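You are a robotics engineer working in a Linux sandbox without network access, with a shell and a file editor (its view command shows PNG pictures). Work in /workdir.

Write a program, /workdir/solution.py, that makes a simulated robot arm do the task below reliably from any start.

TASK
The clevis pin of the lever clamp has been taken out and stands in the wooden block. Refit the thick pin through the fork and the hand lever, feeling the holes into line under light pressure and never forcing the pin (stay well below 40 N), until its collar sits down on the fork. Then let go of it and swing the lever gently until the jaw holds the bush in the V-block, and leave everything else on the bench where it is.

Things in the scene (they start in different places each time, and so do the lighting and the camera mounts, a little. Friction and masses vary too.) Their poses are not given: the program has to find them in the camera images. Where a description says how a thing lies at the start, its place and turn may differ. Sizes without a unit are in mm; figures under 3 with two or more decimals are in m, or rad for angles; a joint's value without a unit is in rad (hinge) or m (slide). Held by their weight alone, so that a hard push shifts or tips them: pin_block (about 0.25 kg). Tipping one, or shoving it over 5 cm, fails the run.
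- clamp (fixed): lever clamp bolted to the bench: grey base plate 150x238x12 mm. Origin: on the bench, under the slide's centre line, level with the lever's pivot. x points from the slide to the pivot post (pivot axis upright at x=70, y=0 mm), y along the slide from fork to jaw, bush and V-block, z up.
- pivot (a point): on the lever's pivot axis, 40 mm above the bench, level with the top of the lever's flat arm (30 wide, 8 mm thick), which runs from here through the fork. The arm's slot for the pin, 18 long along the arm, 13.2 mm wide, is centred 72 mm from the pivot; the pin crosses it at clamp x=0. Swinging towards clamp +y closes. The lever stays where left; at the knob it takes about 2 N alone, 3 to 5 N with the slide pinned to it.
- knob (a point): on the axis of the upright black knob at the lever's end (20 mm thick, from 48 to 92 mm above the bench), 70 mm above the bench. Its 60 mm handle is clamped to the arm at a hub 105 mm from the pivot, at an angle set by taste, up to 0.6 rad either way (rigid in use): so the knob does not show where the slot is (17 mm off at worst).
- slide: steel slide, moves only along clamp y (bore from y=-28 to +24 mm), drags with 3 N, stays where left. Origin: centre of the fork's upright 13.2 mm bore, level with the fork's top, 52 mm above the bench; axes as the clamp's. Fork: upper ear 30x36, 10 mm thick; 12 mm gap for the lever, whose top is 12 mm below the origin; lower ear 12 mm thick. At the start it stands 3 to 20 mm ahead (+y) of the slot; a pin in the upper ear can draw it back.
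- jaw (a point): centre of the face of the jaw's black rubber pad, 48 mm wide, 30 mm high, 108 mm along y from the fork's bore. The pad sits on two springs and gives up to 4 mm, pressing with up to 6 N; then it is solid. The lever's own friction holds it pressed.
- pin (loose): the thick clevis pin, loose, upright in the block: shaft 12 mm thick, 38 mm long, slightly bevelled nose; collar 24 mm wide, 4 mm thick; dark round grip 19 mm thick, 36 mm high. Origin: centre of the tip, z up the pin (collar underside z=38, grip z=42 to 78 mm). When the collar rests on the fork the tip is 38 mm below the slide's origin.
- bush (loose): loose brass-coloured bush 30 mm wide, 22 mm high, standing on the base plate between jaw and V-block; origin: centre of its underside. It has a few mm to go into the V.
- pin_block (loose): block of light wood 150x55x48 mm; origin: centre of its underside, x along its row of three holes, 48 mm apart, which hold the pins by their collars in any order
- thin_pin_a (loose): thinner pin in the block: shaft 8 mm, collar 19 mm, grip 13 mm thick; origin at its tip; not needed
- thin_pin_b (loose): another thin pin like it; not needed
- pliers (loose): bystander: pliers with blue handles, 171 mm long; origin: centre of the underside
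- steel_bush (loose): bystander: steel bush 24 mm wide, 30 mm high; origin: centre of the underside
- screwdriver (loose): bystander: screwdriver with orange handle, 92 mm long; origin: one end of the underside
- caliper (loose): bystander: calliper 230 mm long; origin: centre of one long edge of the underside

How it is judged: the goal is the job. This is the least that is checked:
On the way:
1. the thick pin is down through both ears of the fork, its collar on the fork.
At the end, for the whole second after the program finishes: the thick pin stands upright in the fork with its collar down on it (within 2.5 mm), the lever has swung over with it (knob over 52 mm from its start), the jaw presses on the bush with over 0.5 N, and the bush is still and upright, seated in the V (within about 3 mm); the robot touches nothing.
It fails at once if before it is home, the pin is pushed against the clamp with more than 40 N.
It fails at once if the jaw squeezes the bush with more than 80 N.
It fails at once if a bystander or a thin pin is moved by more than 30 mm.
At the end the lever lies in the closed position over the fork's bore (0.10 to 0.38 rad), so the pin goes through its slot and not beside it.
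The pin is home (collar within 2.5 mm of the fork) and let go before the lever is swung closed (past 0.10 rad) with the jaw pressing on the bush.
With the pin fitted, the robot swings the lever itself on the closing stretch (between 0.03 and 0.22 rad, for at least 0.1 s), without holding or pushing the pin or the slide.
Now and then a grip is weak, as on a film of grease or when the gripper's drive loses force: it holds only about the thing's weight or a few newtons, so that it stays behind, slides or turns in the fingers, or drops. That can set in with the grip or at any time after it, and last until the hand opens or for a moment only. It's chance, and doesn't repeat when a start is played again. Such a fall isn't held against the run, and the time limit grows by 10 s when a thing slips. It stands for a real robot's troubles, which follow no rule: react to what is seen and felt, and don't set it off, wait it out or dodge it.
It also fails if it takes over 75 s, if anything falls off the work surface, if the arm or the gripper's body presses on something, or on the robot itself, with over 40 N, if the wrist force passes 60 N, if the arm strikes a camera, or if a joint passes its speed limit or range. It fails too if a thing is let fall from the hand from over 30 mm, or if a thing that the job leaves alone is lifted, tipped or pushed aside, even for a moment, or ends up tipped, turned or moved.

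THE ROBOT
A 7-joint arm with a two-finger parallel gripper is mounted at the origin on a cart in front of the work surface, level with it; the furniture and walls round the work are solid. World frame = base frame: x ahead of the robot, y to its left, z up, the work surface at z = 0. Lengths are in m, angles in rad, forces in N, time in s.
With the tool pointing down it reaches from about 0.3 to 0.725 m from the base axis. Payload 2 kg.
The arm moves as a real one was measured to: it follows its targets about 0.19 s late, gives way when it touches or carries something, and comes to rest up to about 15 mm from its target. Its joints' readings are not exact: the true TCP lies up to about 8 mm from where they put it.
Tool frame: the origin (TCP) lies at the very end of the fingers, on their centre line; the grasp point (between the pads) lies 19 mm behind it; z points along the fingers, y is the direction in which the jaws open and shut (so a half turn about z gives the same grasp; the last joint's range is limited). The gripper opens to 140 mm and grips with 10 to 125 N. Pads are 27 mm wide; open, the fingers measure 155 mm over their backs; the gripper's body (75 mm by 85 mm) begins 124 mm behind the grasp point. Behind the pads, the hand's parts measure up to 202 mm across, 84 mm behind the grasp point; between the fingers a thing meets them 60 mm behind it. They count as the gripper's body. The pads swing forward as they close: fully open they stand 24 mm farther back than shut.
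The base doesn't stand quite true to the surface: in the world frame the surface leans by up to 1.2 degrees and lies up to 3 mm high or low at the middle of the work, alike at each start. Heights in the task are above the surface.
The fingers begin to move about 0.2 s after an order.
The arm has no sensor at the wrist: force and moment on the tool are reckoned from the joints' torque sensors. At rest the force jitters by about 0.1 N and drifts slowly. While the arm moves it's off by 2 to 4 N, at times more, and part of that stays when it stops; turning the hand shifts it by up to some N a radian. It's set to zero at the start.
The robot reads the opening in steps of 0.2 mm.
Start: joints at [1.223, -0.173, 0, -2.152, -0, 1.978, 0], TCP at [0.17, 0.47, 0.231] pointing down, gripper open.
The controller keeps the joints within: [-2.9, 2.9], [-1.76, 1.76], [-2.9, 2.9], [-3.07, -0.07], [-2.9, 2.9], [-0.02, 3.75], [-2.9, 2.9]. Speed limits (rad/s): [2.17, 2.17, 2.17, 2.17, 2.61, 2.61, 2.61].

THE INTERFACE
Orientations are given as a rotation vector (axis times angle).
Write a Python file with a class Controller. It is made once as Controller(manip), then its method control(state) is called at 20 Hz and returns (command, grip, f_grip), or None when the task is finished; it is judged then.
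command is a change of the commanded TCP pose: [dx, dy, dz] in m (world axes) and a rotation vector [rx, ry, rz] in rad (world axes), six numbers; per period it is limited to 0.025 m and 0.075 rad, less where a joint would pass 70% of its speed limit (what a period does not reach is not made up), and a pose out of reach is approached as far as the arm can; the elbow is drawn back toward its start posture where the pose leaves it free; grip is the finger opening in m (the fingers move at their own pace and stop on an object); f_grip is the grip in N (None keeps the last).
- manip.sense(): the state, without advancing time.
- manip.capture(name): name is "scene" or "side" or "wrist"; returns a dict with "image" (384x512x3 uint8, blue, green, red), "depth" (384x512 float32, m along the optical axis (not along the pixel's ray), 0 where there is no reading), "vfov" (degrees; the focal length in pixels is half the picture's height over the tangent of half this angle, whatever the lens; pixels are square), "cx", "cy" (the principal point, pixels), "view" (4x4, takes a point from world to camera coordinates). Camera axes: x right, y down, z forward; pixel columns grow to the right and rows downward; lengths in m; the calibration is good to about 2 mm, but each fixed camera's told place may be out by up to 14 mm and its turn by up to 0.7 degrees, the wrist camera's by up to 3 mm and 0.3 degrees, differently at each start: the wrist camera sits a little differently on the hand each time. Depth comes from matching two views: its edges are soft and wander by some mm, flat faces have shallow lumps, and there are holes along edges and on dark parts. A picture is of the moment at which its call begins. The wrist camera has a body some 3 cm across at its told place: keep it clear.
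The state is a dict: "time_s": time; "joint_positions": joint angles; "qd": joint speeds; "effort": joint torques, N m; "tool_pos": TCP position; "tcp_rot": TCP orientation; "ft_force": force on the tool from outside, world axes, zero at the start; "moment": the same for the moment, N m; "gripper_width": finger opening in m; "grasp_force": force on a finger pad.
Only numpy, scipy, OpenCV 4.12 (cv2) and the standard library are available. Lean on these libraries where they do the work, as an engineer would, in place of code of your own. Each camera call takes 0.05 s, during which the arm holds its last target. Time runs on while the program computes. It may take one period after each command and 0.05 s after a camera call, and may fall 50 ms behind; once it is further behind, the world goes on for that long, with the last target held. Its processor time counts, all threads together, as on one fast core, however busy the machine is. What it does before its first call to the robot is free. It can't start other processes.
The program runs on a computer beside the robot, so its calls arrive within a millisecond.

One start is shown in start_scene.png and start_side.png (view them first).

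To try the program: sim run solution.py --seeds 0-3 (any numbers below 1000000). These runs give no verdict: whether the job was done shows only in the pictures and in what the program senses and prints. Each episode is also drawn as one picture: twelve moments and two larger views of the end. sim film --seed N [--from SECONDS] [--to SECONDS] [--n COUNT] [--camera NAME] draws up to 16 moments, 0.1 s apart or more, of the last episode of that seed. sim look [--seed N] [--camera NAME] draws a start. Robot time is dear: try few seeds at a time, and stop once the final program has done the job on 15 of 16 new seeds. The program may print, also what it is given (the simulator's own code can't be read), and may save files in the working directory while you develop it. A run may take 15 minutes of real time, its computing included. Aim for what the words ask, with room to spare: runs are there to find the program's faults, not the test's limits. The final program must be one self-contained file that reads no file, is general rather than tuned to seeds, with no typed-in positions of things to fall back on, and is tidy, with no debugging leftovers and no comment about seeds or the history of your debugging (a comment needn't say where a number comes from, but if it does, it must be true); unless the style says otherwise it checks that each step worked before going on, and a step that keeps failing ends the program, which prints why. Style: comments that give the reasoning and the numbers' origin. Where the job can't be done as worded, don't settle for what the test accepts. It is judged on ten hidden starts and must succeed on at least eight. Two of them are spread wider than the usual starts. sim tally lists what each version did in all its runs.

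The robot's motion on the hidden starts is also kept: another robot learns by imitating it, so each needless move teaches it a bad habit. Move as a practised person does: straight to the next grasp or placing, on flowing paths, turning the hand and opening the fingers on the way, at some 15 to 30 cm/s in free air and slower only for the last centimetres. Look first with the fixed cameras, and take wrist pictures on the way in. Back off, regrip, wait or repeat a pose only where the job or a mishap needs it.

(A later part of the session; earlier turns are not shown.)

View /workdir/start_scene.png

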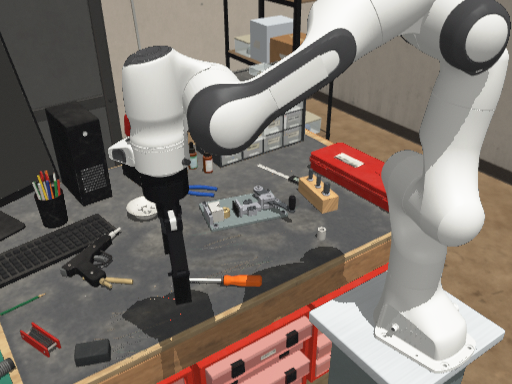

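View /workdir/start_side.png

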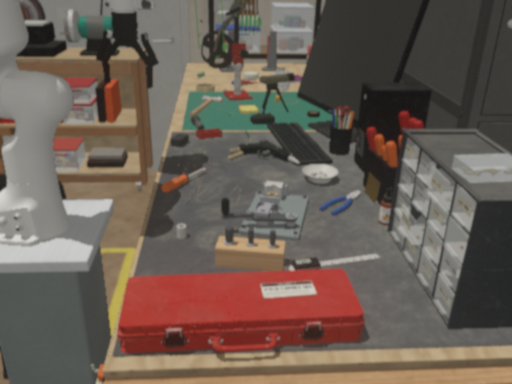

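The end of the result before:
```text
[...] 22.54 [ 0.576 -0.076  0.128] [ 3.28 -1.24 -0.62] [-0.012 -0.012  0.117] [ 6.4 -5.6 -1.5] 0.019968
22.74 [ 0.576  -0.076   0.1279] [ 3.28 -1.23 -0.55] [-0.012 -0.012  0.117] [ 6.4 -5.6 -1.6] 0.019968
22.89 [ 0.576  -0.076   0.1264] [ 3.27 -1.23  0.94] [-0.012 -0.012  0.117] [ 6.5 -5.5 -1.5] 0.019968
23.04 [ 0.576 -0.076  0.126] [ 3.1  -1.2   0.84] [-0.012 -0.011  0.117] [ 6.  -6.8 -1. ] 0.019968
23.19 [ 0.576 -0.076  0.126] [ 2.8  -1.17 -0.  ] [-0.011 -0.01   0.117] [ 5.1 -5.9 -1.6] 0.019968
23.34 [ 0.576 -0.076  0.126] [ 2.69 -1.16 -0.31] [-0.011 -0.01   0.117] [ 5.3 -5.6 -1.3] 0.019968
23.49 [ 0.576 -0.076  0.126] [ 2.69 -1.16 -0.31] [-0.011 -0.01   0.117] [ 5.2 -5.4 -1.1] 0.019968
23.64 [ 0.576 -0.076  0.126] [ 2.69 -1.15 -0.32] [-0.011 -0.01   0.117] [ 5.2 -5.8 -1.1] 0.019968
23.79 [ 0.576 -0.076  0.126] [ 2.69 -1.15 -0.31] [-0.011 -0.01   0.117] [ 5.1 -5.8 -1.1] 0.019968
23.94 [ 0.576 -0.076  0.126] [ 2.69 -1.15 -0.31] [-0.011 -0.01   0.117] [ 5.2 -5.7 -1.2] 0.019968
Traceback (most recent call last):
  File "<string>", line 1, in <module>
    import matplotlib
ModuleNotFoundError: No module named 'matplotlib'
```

View /workdir/pics/w0.png

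View /workdir/pics/w1.png

View /workdir/pics/w2.png

View /workdir/pics/w3.png

View /workdir/pics/w4.png

View /workdir/pics/film_3_0.png

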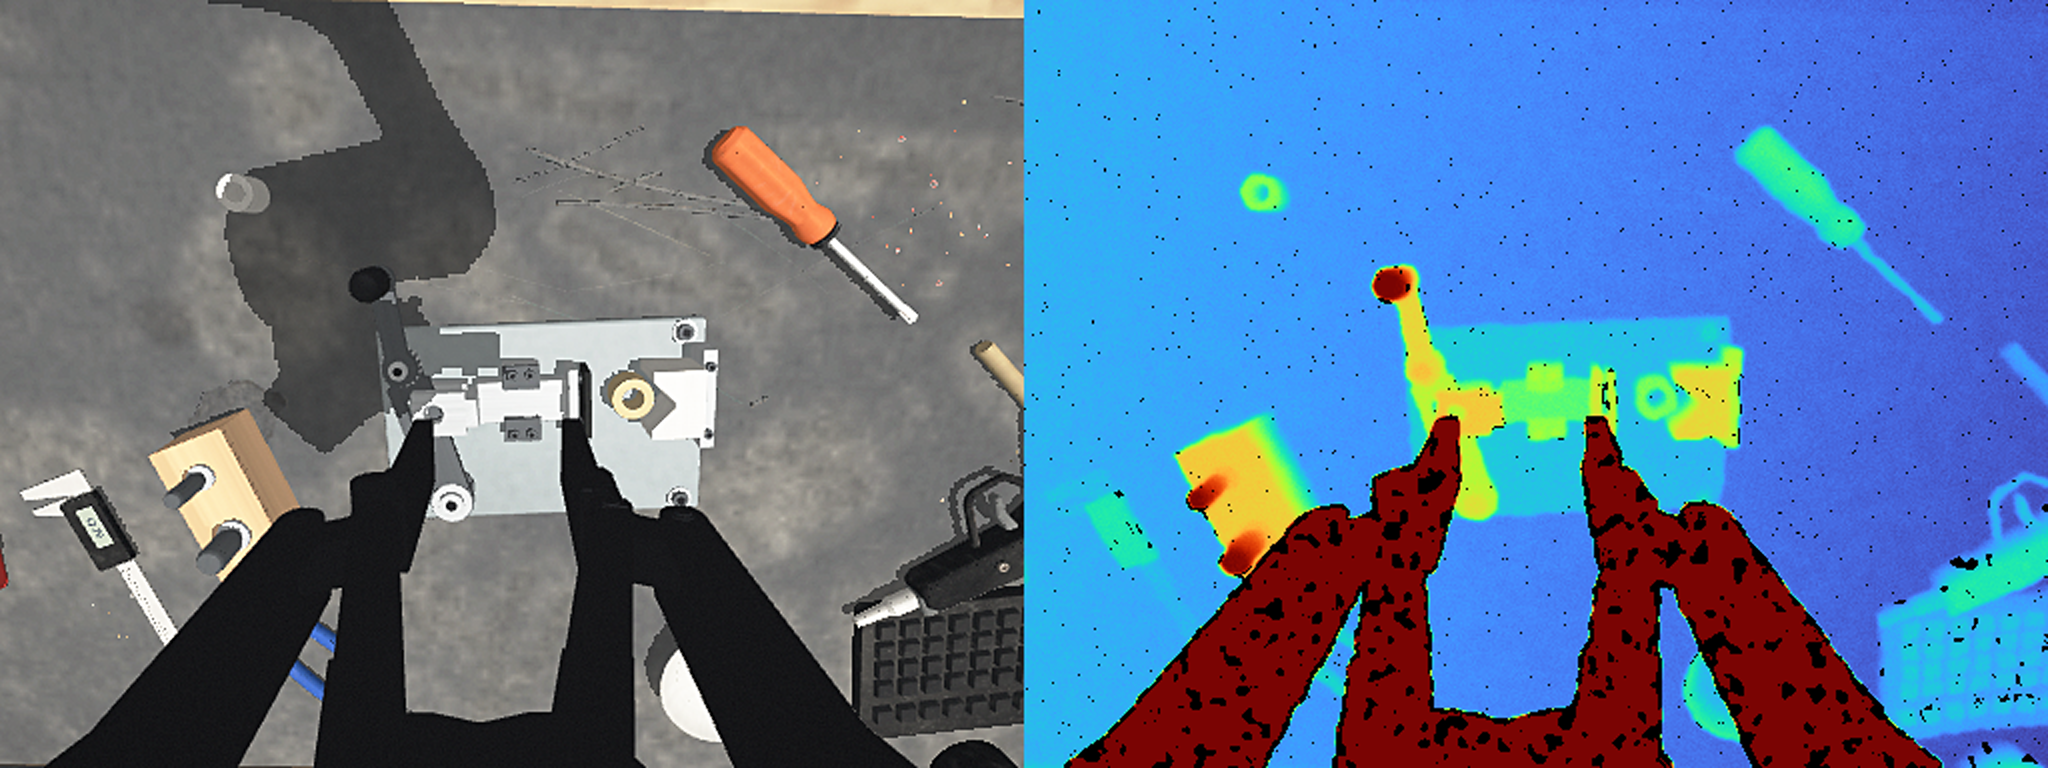

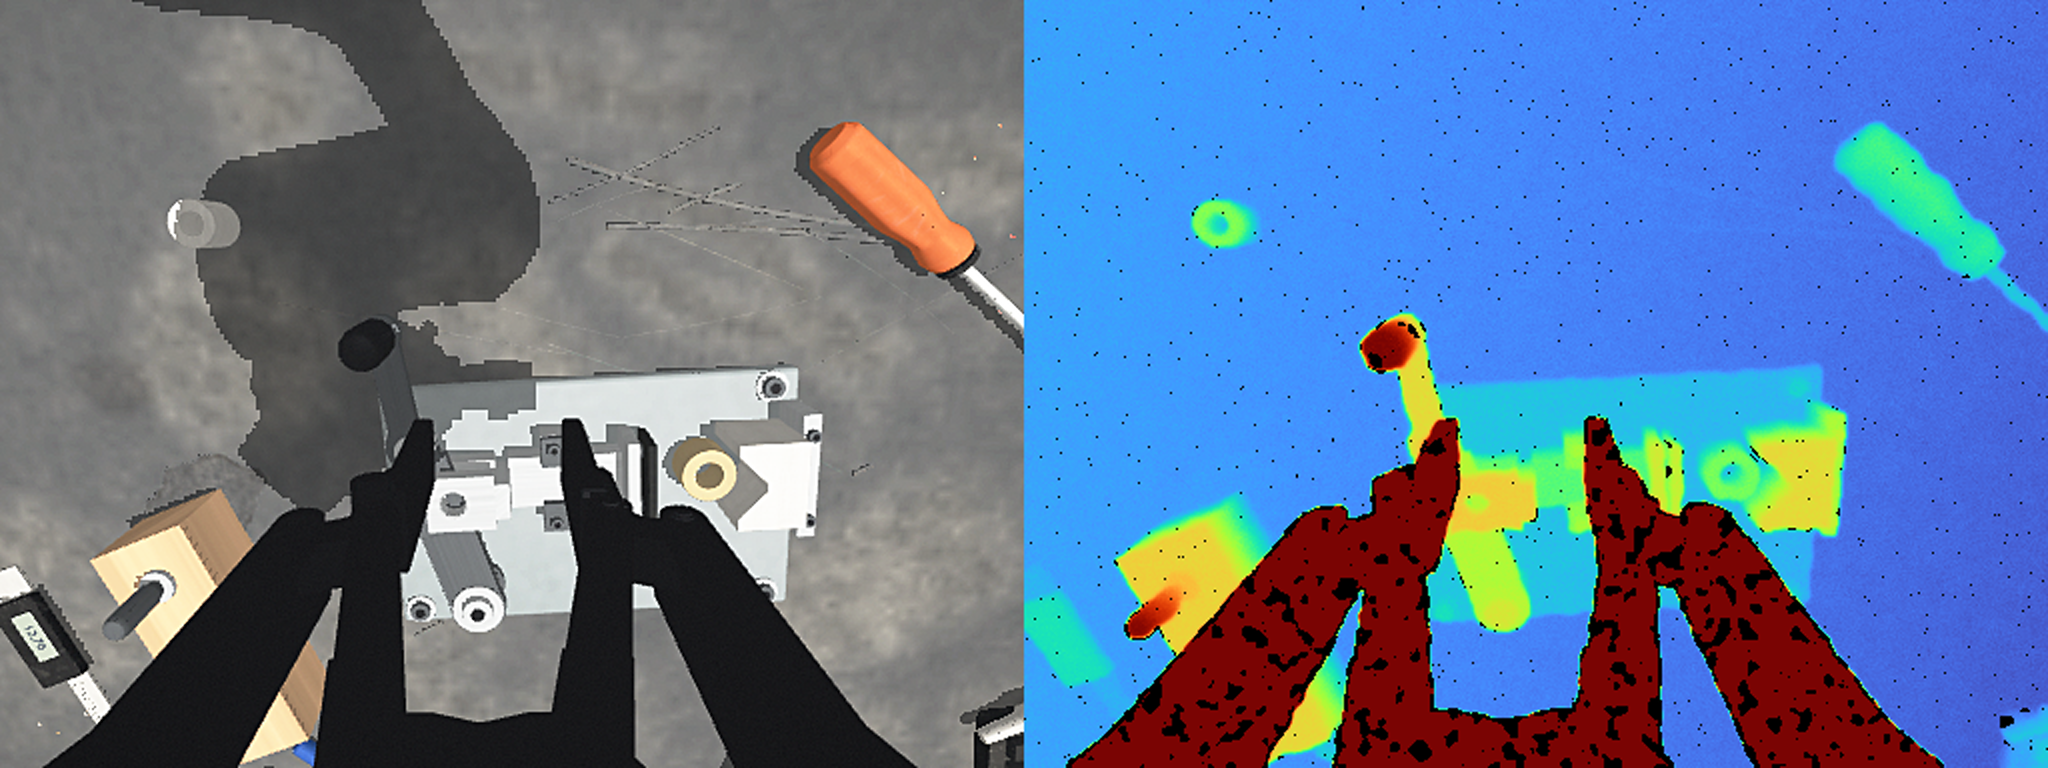

